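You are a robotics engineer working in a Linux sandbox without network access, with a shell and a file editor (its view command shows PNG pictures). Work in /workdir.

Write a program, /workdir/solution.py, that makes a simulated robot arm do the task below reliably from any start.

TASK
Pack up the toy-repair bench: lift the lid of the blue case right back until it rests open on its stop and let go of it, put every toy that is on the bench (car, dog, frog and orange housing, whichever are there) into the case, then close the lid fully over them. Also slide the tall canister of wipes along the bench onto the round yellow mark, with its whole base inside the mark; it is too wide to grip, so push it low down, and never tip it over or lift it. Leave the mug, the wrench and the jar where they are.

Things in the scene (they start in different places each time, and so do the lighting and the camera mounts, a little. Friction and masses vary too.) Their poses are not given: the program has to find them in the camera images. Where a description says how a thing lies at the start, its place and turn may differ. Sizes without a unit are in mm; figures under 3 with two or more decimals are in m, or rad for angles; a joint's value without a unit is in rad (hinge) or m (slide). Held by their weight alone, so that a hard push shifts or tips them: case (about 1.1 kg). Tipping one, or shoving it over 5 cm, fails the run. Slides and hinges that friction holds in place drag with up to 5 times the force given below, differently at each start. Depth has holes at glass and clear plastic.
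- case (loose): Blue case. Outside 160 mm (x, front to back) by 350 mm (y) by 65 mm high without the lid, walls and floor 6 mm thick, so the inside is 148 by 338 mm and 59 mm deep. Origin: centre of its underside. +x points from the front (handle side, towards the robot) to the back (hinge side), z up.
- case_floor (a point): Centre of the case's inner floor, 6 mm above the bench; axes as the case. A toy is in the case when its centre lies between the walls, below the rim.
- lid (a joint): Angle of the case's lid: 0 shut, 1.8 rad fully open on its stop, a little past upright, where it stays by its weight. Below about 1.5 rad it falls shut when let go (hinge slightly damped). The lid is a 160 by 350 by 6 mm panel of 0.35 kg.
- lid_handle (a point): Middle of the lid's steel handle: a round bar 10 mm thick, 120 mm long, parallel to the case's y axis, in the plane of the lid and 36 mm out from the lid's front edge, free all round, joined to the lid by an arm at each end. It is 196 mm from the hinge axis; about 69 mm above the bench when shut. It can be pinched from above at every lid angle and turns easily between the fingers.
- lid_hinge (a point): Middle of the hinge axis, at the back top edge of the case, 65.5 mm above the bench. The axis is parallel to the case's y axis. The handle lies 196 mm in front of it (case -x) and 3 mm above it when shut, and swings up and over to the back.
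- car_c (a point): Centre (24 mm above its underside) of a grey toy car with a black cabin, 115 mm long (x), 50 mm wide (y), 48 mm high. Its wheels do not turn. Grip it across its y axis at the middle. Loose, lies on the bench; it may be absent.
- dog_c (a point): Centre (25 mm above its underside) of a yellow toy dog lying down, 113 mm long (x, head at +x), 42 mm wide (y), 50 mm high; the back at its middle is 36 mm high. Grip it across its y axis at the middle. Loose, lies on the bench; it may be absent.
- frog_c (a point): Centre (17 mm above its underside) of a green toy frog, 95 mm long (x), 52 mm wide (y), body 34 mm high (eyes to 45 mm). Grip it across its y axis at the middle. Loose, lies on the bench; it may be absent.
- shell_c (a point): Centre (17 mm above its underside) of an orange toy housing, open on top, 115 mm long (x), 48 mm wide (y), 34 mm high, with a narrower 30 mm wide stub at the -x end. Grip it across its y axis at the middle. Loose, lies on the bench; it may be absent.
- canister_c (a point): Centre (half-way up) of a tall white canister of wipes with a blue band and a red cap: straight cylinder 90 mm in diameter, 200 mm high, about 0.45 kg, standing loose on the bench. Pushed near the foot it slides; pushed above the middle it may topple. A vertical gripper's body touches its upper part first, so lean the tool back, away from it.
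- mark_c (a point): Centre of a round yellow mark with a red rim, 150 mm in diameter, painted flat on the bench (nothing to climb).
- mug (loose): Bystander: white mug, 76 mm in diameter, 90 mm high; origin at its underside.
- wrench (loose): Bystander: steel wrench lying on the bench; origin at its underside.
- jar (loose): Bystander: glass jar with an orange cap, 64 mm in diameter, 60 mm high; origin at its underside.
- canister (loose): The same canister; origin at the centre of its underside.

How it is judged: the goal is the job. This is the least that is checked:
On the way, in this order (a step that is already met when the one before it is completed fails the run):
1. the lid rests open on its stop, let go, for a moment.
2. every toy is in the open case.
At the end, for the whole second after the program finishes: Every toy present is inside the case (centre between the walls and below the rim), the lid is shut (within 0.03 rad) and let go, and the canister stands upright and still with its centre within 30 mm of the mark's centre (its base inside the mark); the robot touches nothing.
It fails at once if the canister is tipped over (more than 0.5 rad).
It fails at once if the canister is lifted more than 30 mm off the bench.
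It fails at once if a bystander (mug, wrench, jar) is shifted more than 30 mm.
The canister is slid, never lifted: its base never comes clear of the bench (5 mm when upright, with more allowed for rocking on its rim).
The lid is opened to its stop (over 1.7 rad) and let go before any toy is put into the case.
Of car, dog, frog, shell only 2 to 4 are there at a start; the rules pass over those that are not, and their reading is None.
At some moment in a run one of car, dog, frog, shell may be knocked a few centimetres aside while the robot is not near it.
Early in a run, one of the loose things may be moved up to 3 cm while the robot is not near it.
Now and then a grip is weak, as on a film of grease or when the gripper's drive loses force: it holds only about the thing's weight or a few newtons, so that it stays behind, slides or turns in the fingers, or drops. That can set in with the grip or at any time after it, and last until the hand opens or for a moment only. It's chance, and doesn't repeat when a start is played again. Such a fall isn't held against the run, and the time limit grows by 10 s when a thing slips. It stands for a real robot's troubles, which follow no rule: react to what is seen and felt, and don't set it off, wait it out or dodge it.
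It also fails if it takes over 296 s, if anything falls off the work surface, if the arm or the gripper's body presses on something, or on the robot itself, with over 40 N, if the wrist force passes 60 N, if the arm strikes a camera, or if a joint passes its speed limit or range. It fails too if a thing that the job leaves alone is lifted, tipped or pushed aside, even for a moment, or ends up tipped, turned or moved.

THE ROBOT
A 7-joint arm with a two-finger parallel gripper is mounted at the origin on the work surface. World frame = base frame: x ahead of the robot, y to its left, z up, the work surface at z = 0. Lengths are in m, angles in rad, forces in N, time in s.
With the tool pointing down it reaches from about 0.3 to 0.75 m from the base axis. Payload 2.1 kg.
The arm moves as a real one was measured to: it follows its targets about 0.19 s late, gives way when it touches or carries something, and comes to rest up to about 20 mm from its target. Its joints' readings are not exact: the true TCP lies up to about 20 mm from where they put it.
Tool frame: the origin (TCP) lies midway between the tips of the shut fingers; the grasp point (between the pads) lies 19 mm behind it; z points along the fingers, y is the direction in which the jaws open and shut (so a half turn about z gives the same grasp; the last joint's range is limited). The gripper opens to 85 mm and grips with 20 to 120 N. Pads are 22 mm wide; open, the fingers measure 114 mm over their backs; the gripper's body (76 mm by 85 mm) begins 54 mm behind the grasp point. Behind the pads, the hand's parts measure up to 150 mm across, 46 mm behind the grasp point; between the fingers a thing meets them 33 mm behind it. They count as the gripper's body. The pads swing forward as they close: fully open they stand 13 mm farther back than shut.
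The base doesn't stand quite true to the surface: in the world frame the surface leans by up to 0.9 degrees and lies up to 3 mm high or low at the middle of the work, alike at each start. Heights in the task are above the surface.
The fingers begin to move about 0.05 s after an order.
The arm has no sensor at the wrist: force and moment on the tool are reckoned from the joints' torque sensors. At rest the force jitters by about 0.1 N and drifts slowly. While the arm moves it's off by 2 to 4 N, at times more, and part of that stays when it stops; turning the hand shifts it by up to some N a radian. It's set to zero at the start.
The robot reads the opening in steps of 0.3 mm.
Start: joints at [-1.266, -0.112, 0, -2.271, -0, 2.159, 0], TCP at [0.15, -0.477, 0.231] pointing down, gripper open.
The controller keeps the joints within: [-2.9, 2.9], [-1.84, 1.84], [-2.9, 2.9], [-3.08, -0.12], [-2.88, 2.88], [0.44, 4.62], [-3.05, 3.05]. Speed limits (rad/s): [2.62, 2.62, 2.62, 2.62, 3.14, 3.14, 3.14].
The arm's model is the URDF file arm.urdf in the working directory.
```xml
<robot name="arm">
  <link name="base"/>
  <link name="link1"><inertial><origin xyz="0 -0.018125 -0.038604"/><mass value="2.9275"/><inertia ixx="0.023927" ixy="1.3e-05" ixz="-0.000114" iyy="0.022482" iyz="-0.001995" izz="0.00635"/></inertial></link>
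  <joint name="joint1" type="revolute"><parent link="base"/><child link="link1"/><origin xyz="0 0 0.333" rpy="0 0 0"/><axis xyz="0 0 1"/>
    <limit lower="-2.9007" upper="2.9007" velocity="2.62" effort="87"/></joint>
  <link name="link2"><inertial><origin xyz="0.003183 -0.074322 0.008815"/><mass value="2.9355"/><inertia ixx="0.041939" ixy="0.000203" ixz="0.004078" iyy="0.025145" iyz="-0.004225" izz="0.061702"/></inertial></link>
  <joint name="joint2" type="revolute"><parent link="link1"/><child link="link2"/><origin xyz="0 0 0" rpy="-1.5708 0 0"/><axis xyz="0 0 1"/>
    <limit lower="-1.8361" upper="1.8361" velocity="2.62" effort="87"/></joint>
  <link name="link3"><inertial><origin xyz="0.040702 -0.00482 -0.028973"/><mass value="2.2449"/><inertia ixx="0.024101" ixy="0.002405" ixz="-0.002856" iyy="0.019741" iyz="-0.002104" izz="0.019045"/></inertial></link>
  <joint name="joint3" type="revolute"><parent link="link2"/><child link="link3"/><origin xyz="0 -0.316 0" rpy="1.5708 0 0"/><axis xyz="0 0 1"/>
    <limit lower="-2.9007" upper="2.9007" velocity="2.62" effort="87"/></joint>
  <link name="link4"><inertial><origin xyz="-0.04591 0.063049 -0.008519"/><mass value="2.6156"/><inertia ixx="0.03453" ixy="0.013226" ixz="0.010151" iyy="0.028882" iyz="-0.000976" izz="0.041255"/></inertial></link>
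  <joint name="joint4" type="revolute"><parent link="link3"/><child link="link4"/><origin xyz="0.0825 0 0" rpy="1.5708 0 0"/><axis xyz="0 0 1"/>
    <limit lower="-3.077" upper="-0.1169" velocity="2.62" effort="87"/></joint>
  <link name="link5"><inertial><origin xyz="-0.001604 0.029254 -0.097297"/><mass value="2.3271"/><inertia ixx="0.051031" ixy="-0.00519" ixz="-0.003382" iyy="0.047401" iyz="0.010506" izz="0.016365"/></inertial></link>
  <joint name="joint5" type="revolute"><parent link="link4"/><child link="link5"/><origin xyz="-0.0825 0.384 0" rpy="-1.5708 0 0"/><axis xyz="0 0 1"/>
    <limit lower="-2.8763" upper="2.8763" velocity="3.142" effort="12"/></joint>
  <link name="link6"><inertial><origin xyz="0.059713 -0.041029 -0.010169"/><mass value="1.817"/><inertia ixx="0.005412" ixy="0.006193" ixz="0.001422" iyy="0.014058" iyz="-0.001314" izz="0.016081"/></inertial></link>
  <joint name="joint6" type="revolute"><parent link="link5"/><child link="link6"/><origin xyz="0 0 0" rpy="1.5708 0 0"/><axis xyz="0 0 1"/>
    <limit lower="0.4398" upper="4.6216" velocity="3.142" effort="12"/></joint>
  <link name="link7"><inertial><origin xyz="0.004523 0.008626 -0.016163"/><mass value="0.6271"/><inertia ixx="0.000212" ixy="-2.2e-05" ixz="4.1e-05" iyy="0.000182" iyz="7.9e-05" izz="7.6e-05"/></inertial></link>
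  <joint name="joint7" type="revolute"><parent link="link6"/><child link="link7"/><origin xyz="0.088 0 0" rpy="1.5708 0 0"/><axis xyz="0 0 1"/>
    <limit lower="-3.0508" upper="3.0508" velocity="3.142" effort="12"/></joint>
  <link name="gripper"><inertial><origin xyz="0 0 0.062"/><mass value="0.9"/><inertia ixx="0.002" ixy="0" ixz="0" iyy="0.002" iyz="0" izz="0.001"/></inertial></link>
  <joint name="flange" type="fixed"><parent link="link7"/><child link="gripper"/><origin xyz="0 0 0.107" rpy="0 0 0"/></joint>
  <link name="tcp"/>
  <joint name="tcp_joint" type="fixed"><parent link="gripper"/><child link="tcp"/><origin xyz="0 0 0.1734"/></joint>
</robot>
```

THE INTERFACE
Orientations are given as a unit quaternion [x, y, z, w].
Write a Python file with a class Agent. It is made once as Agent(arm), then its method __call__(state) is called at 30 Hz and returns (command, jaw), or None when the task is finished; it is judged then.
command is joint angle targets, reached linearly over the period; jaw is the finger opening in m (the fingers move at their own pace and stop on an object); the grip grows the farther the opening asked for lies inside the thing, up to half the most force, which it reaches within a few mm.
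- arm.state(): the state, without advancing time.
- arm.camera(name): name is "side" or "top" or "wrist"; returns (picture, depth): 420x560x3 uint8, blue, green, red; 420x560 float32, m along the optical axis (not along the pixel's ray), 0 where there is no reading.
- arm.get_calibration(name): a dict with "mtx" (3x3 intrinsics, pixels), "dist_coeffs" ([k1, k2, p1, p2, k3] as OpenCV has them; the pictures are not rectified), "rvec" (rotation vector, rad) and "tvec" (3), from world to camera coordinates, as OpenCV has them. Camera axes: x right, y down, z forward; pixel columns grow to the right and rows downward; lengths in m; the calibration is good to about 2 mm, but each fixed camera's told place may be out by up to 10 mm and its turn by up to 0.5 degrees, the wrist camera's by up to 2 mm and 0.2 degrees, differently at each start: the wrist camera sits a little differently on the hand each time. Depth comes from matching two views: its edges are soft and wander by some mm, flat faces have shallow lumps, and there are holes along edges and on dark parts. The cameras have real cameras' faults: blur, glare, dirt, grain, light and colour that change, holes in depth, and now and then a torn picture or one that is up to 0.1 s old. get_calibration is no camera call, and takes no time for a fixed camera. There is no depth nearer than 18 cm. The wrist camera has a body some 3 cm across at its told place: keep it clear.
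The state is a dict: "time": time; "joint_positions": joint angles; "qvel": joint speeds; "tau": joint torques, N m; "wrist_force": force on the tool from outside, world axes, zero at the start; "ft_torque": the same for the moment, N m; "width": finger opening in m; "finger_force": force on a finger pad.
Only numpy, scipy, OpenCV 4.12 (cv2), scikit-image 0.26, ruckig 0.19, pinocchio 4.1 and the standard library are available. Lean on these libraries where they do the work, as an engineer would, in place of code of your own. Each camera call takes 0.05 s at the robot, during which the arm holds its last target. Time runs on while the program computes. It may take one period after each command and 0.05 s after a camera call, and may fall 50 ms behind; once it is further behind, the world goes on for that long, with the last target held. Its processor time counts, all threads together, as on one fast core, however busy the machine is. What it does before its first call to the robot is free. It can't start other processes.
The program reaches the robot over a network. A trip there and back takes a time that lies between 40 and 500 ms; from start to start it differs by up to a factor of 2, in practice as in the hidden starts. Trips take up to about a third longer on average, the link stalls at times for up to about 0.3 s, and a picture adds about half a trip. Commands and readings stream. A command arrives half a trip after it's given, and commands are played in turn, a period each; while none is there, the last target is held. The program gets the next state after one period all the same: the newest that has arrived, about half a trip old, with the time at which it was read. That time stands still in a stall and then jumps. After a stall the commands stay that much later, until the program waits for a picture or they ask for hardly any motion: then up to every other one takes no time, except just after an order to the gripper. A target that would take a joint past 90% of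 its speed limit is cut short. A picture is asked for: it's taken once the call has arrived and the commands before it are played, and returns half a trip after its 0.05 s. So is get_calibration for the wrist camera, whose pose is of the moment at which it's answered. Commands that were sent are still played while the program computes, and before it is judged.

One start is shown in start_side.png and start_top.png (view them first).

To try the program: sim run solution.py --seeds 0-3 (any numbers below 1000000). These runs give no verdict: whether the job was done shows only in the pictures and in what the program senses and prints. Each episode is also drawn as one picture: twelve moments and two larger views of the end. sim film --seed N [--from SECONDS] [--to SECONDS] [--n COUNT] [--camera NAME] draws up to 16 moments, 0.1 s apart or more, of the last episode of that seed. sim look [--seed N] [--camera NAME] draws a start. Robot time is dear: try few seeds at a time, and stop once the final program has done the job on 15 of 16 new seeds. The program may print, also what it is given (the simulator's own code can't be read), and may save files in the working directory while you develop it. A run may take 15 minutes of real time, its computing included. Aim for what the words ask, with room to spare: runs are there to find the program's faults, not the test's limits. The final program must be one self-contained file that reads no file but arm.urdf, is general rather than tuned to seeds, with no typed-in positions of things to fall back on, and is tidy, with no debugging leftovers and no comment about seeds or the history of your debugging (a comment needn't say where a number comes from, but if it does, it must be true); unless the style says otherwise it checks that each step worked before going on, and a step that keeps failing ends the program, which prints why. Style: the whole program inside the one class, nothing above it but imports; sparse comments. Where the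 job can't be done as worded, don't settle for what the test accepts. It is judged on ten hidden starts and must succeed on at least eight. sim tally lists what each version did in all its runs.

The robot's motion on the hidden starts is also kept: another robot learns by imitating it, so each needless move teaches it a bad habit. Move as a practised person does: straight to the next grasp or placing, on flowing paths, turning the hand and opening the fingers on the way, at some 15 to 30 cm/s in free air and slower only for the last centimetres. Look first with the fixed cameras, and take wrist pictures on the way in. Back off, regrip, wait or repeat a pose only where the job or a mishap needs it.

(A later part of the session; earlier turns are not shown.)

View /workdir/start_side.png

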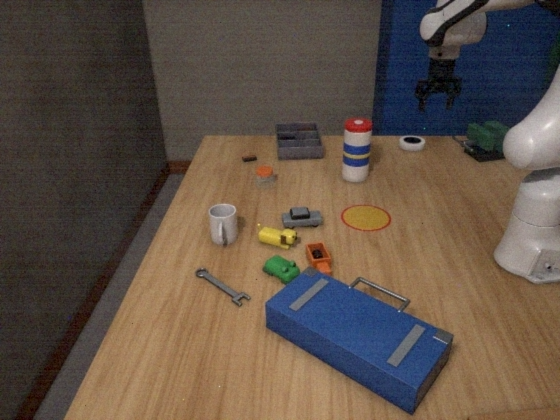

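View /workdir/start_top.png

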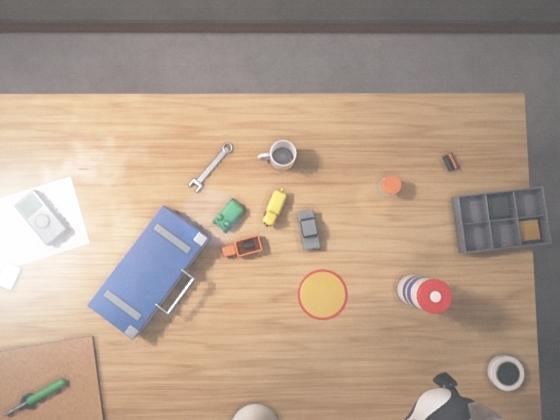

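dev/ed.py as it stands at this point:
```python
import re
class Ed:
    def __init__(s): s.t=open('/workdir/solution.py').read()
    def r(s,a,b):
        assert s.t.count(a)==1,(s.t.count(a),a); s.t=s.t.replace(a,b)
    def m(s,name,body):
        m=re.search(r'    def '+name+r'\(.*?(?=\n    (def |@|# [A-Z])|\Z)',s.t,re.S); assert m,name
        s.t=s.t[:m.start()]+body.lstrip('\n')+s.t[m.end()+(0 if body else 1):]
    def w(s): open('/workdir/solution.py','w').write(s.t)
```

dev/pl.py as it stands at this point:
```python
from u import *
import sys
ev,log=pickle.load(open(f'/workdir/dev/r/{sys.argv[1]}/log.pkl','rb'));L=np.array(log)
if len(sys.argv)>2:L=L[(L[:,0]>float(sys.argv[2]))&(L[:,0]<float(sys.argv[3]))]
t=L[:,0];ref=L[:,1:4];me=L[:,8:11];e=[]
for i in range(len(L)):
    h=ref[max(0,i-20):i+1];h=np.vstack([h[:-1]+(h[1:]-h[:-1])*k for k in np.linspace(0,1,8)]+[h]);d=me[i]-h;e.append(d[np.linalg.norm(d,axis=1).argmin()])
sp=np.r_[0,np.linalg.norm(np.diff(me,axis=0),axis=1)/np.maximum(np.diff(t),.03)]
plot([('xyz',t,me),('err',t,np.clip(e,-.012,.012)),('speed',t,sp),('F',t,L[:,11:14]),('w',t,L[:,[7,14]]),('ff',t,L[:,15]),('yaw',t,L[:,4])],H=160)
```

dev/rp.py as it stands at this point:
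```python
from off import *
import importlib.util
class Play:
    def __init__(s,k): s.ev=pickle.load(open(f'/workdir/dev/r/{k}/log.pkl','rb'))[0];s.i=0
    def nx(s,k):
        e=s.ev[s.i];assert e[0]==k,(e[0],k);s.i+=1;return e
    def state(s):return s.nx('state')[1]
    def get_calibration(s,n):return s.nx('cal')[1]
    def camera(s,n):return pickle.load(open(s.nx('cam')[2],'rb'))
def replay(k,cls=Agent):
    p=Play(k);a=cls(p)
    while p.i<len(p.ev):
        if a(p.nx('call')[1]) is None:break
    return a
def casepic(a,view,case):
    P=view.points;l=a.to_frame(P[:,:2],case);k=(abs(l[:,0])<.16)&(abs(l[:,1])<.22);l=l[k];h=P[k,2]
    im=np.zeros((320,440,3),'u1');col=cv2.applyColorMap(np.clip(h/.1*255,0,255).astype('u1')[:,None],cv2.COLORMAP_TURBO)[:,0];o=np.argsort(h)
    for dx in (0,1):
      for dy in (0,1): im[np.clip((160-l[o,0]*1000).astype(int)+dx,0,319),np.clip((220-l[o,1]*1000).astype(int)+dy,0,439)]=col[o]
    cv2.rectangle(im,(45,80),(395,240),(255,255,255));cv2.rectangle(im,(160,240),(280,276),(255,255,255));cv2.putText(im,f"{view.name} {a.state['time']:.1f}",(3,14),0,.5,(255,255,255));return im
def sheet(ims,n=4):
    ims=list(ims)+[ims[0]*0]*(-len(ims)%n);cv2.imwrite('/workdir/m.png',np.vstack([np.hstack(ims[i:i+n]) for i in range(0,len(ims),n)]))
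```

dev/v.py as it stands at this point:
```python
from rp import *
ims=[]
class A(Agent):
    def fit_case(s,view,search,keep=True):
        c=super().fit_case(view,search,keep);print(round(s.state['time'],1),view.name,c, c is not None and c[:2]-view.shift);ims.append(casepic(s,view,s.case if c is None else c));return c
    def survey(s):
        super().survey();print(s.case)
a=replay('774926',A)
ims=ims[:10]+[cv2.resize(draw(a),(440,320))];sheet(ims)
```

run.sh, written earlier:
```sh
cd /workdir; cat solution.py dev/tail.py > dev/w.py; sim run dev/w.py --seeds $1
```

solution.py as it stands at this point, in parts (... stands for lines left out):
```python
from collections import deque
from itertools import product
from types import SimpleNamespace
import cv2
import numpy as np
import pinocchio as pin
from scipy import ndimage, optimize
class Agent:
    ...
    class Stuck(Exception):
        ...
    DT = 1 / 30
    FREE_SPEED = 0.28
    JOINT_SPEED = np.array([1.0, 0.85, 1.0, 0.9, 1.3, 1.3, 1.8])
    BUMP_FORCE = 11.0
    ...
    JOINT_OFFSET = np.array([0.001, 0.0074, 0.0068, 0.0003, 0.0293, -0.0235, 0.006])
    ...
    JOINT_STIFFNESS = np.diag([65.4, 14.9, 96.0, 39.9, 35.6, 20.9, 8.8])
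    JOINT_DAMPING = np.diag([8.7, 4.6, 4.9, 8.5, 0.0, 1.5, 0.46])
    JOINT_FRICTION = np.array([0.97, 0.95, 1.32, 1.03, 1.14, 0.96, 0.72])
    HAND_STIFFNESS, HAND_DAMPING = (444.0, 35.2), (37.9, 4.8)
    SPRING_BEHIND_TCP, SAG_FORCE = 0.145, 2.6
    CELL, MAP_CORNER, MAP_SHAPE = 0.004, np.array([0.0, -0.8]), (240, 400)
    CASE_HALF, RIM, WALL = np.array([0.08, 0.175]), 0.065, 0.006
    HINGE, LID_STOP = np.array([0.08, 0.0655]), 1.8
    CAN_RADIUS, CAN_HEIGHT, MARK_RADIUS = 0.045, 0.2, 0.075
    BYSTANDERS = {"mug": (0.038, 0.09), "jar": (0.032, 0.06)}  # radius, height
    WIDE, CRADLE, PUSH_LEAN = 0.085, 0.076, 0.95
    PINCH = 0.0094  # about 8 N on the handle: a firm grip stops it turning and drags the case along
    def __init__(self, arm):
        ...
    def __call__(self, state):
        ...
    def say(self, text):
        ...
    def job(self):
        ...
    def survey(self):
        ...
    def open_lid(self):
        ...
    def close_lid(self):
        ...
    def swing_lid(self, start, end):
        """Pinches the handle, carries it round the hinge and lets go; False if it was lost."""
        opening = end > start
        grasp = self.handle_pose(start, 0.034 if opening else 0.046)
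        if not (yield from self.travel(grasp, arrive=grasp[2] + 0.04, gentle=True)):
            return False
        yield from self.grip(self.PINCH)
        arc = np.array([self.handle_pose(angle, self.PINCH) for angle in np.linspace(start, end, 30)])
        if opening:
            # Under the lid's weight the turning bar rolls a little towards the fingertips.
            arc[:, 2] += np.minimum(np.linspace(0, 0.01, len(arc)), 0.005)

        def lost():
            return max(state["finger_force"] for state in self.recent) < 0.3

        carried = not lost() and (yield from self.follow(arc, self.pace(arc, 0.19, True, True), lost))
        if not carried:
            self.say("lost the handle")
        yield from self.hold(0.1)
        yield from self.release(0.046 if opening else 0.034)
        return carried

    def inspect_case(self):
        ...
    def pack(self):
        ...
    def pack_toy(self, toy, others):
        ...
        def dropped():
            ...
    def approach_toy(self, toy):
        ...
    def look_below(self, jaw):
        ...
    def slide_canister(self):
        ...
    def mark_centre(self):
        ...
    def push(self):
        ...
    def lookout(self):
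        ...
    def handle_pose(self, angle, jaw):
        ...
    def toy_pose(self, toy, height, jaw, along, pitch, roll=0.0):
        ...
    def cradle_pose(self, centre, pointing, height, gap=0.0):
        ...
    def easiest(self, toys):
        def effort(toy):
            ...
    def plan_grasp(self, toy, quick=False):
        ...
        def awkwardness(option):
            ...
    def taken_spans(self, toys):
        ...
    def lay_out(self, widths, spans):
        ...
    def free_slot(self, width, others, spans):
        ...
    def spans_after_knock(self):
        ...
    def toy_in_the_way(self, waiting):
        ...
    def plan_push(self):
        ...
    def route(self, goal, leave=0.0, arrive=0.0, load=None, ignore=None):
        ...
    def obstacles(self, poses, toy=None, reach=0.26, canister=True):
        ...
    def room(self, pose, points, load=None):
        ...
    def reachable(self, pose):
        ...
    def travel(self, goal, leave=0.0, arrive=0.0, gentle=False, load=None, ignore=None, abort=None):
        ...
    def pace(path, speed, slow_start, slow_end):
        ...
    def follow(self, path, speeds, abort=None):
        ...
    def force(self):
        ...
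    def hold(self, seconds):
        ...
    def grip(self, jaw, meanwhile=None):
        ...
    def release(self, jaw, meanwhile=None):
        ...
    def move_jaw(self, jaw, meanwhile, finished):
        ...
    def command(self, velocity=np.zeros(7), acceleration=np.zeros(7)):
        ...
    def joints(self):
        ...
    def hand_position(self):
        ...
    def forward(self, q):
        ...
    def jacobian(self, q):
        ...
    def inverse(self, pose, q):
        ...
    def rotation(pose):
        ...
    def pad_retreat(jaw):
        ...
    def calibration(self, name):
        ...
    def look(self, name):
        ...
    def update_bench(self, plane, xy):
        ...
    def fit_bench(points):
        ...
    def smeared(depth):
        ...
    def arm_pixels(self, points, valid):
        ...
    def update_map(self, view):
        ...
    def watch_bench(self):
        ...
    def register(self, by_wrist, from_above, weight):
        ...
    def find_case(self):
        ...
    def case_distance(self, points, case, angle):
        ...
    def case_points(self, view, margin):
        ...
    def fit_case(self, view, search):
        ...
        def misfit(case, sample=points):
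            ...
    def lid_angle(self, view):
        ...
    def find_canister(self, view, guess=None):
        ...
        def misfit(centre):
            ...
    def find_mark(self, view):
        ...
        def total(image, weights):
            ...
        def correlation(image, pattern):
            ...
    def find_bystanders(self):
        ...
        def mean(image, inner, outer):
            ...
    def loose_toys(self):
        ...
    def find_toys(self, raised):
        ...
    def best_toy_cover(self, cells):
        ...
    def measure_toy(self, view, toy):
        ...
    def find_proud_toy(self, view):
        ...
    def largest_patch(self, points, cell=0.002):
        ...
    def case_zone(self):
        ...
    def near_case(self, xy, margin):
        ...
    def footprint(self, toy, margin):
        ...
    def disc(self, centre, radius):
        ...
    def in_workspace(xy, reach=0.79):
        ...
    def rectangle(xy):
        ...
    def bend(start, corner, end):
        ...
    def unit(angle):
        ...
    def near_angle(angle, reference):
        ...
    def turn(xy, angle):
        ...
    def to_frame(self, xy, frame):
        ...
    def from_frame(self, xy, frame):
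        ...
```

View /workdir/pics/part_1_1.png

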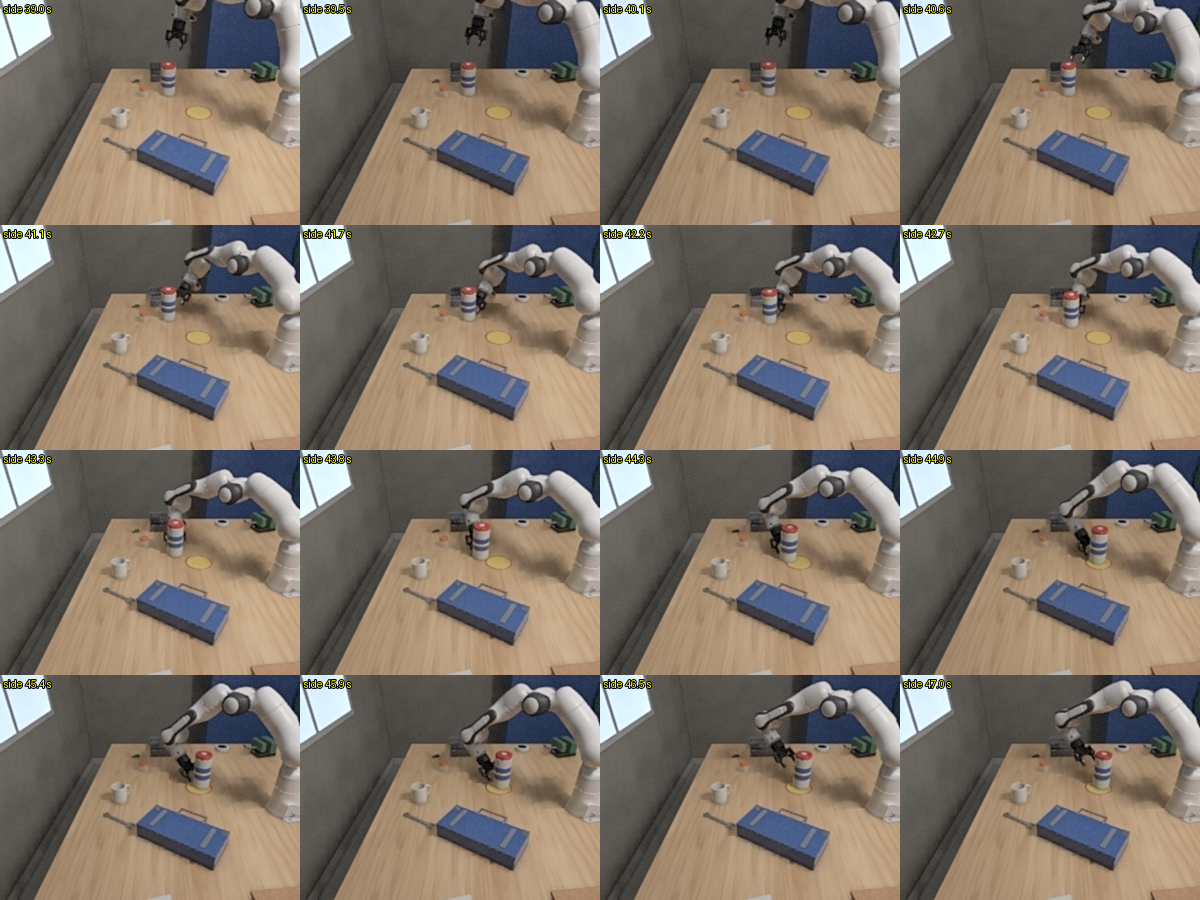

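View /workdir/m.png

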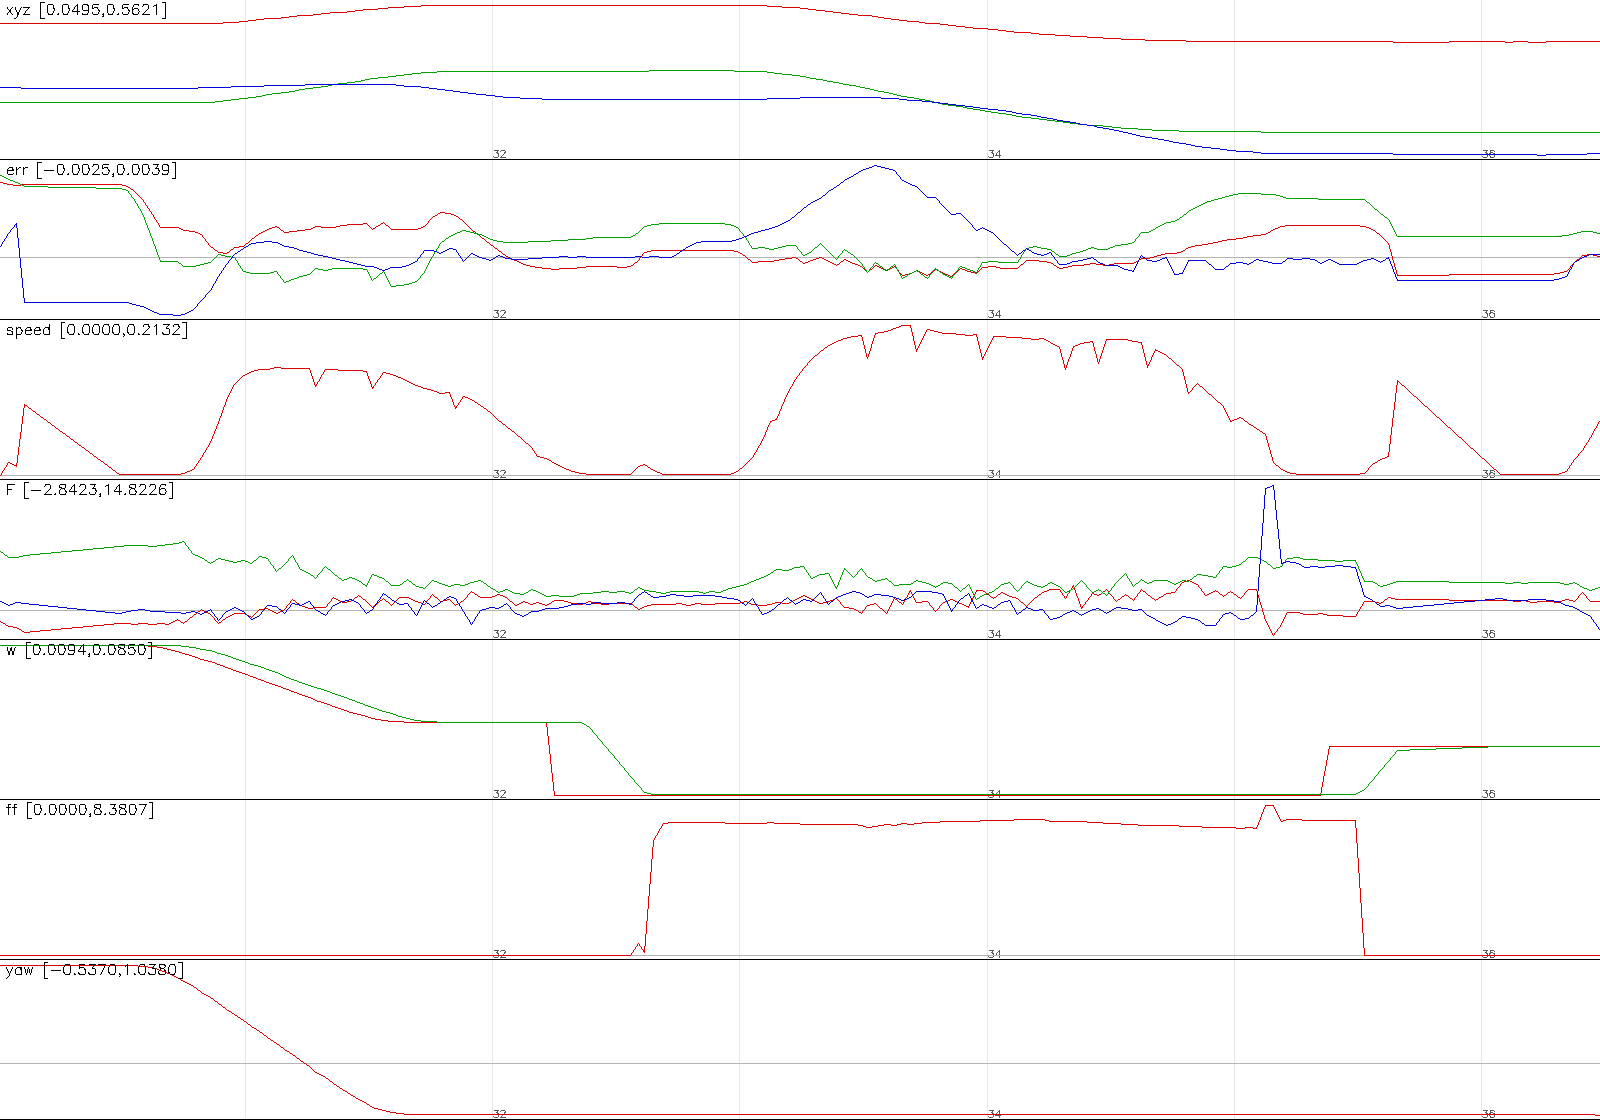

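```bash
cd /workdir/dev; python3 - <<'E'
from ed import *
e=Ed()
e.r('''        if opening:
            # Under the lid's weight the turning bar rolls a little towards the fingertips.
            arc[:, 2] += np.minimum(np.linspace(0, 0.01, len(arc)), 0.005)
''','''        # Under the lid's weight the turning bar rolls a little towards the fingertips.
        arc[:, 2] += np.minimum(np.linspace(0, 0.01, len(arc)), 0.005 if opening else 0.007)
''')
e.w()
s=open('tail.py').read()
s+='''    def slide_canister(s):
        yield from Base.slide_canister(s)
        s.fit_case(s.from_above,.036); s.say(f'  lid from top {s.lid_angle(s.from_above)}')
'''
open('tail.py','w').write(s)
E
bash run.sh 0,2,3,4
```

```text
seed 0: ran (55.68 s, 1.1 s of it while the program computed)
  peaks (forces smoothed over 0.04 s; joint_speed as a share of its limit): {'wrist_N': 11.84, 'joint_speed': 0.59}
  printed:
    LOG /workdir/dev/r/545516
      0.4 s  3 toys on the bench
      4.0 s    case [-2.  -0.3] 0.003
      4.0 s    reg [-1. -2.] shift [0. 0.]
     10.6 s    case [-1.3  1.2] 0.011
     10.8 s  lid open
     12.8 s    reg [-2.  4.] shift [-1. -1.]
     17.8 s  toy packed
     20.9 s    reg [-3.  3.] shift [-2.  1.]
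     26.3 s  toy packed
     26.3 s    grasp [ 0.633 -0.31   0.015 -1.951 -0.074 -0.186  0.078] room 0.015 size [0.123 0.05 ]
     30.1 s    reg [3. 0.] shift [-3.  3.]
     30.1 s    grasp [ 0.637 -0.307  0.013 -1.934  0.     0.     0.061] room 0.014 size [0.116 0.045]
     35.8 s  toy packed
     37.7 s    case [-0.1  0.1] -0.001
     37.8 s  3 toys in the case
     43.2 s  lid down, at 0.005 rad
     47.4 s    reg [-1. -4.] shift [-2.  3.]
     54.3 s  canister 7 mm from the mark's centre
     54.3 s    case [ 0.1 -0.8] 0.001
     54.3 s    lid from top 0.025
     54.3 s  done
seed 2: ran (61.91 s, 1.35 s of it while the program computed)
  peaks (forces smoothed over 0.04 s; joint_speed as a share of its limit): {'wrist_N': 10.08, 'joint_speed': 0.59}
  printed:
    LOG /workdir/dev/r/428450
      0.6 s  4 toys on the bench
      4.1 s    case [-2.5 -1.1] -0.008
      4.1 s    reg [-1. -3.] shift [0. 0.]
     10.8 s    case [-1.6  2.9] 0.006
     11.0 s  lid open
     13.3 s    reg [-12.   3.] shift [-1. -2.]
     18.6 s  toy packed
     21.8 s    reg [1. 4.] shift [-6.  0.]
     27.0 s  toy packed
     30.4 s    reg [-4. -2.] shift [-6.  2.]
     35.9 s  toy packed
     35.9 s    grasp [ 0.445 -0.21   0.016 -1.064  0.194 -0.35   0.078] room 0.013 size [0.131 0.05 ]
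     39.0 s    reg [ 2. -0.] shift [-8.  1.]
     39.0 s    grasp [ 0.45  -0.219  0.019 -1.026  0.088 -0.415  0.073] room 0.019 size [0.115 0.045]
     44.5 s  toy packed
     46.6 s    case [-0.2 -0.1] -0.001
     46.8 s  4 toys in the case
     52.3 s  lid down, at 0.010 rad
     55.8 s    reg [ 3. -5.] shift [-7.  1.]
     60.5 s  canister 12 mm from the mark's centre
     60.5 s    case [ 1.2 -3.8] -0.001
     60.5 s    lid from top 0.03
     60.5 s  done
seed 3: ran (42.58 s, 0.92 s of it while the program computed)
  peaks (forces smoothed over 0.04 s; joint_speed as a share of its limit): {'wrist_N': 12.02, 'joint_speed': 0.59}
  printed:
    LOG /workdir/dev/r/658221
      0.4 s  2 toys on the bench
      3.7 s    case [ 2.8 -0.7] -0.014
      3.7 s    reg [2. 2.] shift [0. 0.]
     10.4 s    case [2.5 0.6] 0.003
     10.5 s  lid open
     12.5 s    reg [-1.  4.] shift [1. 1.]
     17.4 s  toy packed
     20.1 s    reg [-1. -1.] shift [1. 3.]
     25.1 s  toy packed
     27.0 s    case [-0.1  0.2] 0.001
     27.1 s  2 toys in the case
     32.5 s  lid down, at 0.010 rad
     35.8 s    reg [-1. -1.] shift [0. 3.]
     41.2 s  canister 5 mm from the mark's centre
     41.2 s    case [-1.5  2.3] -0.018
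     41.2 s    lid from top 0.03
     41.2 s  done
seed 4: ran (46.17 s, 0.89 s of it while the program computed)
  peaks (forces smoothed over 0.04 s; joint_speed as a share of its limit): {'wrist_N': 8.65, 'joint_speed': 0.59}
  printed:
    LOG /workdir/dev/r/760931
      0.5 s  2 toys on the bench
      3.7 s    case [ 4.6 -3.8] 0.015
      3.7 s    reg [6. 0.] shift [0. 0.]
      5.5 s  lost the handle
      6.1 s  the lid did not stay open
      7.7 s    case [ 1.2 17.9] 0.004
      7.7 s    reg [-12.  14.] shift [4. 0.]
     14.3 s    case [-2.3 -0.3] 0.001
     14.4 s  lid open
     16.2 s    reg [1. 0.] shift [4. 0.]
     20.9 s  toy packed
     23.8 s    reg [2. 3.] shift [4. 0.]
     28.9 s  toy packed
     30.8 s    case [-0.1 -0.2] -0.0
     30.9 s  2 toys in the case
     36.3 s  lid down, at 0.010 rad
     39.6 s    reg [ 3. -3.] shift [6. 2.]
     44.8 s  giving up: cannot see the canister standing
seed 0 drawn, picture: /workdir/pics/film_24_0.png
seed 2 drawn, picture: /workdir/pics/film_24_2.png
seed 3 drawn, picture: /workdir/pics/film_24_3.png
seed 4 drawn, picture: /workdir/pics/film_24_4.png
4 run
```

```bash
cd /workdir/dev; python3 pl.py 760931 3 9; cd ..; sim film --seed 4 --from 3.4 --to 6.4 --n 12 --camera wrist
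```

View /workdir/pics/film_24_4.png

View /workdir/m.png

View /workdir/pics/film_24_2.png

```text
picture: /workdir/pics/part_2_4.png
```

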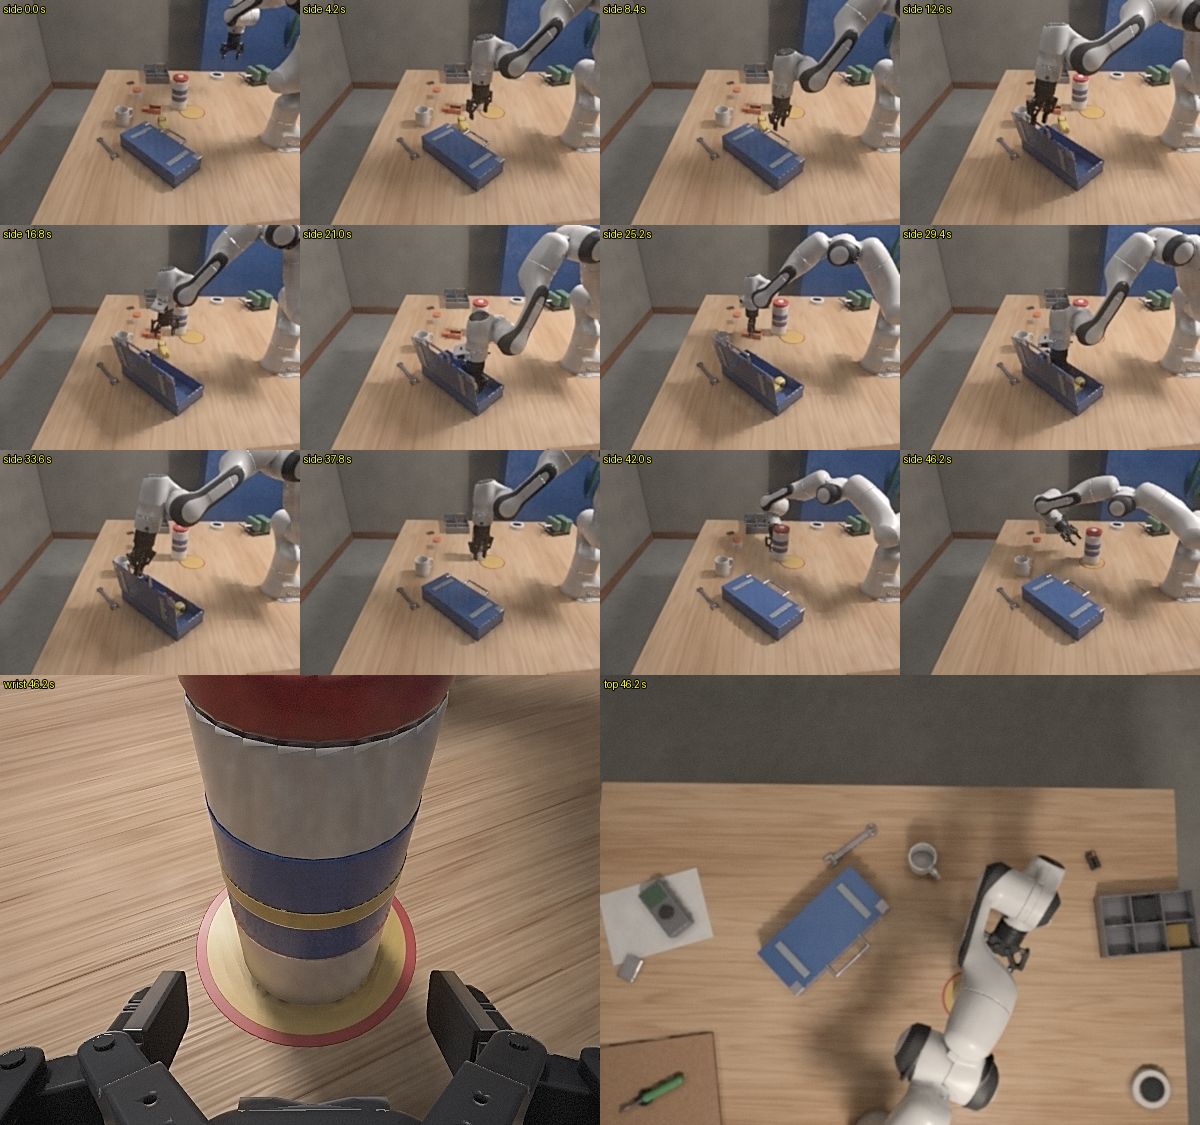

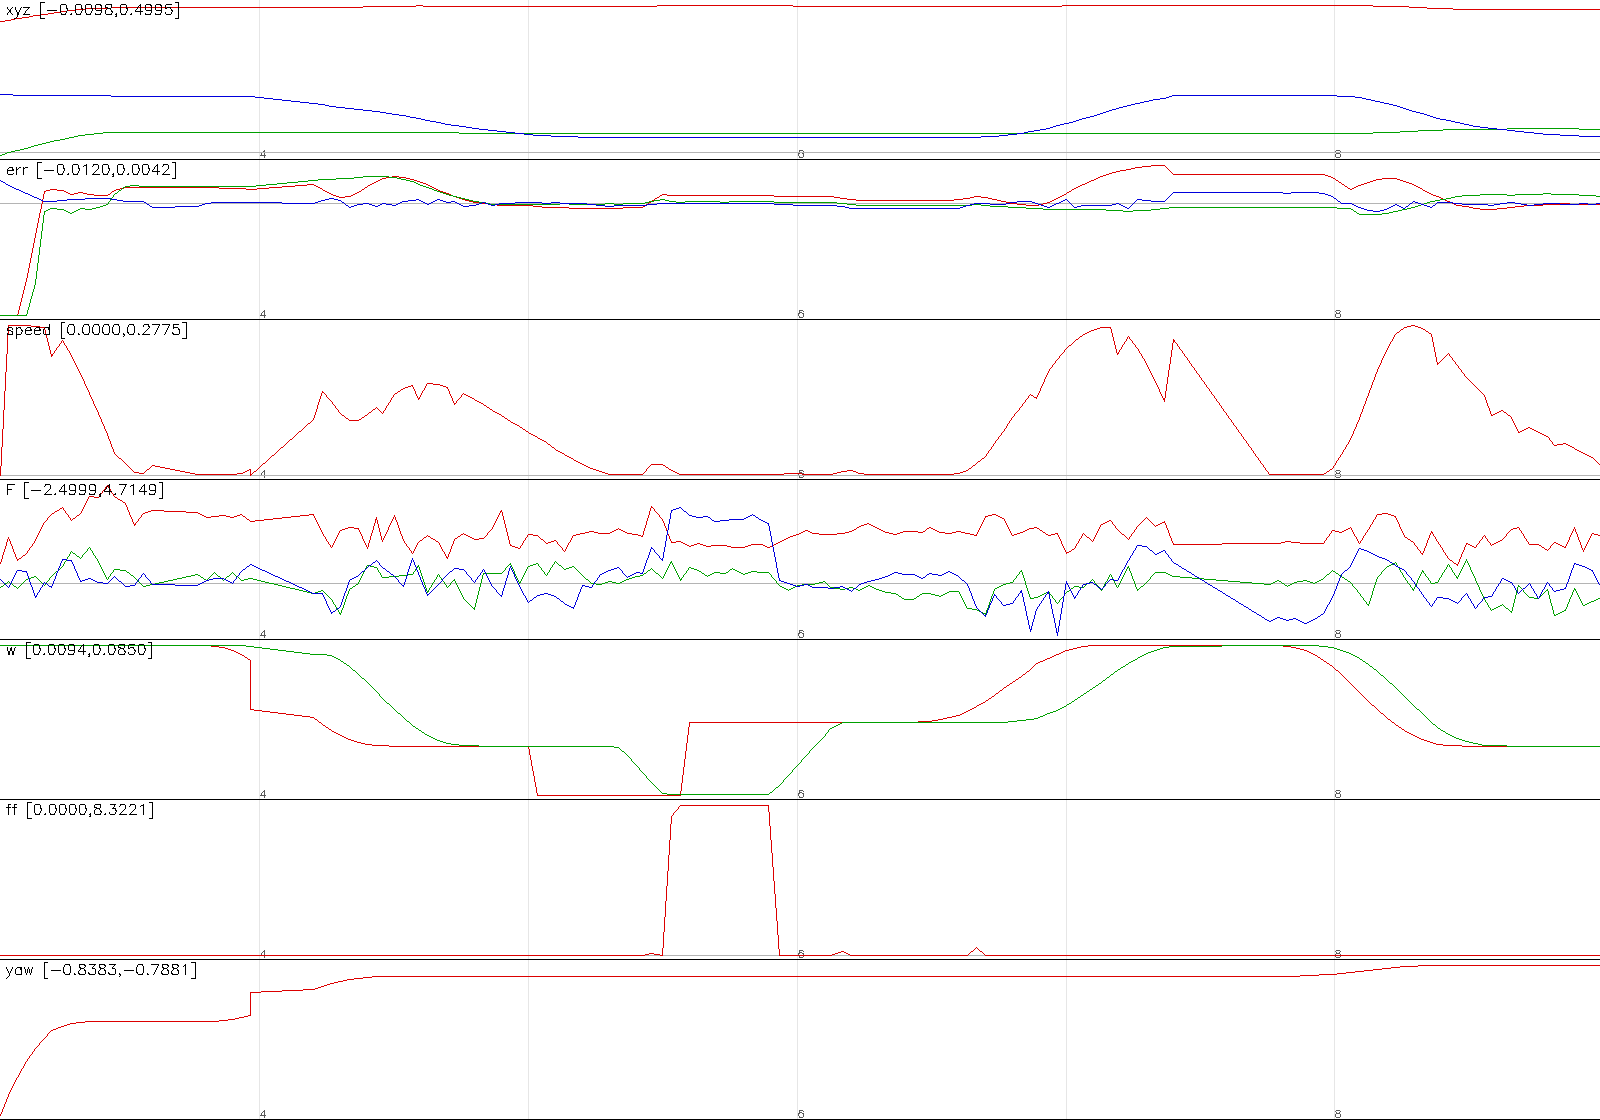

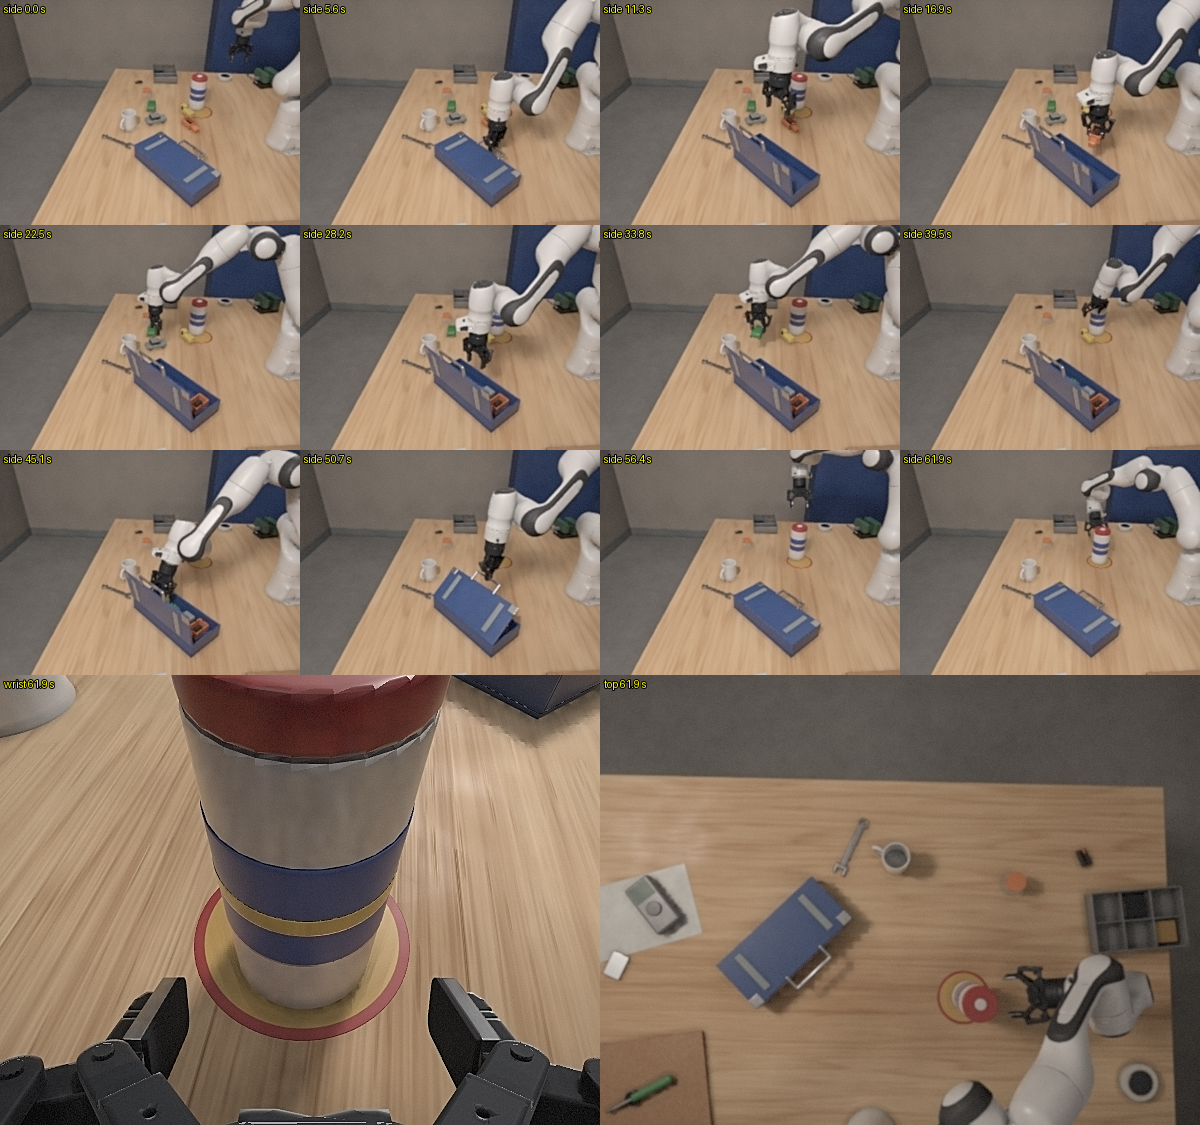

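```bash
cd /workdir/dev; cat > v.py <<'E'
from rp import *
ims=[]
class A(Agent):
    def fit_case(s,view,search):
        c=super().fit_case(view,search);ims.append(casepic(s,view,s.case if c is None else c));return c
    def say(s,t):pass
for k in ['760931','428450','545516','658221']:
    a=replay(k,A)
sheet(ims)
E
python3 v.py
```

View /workdir/m.png

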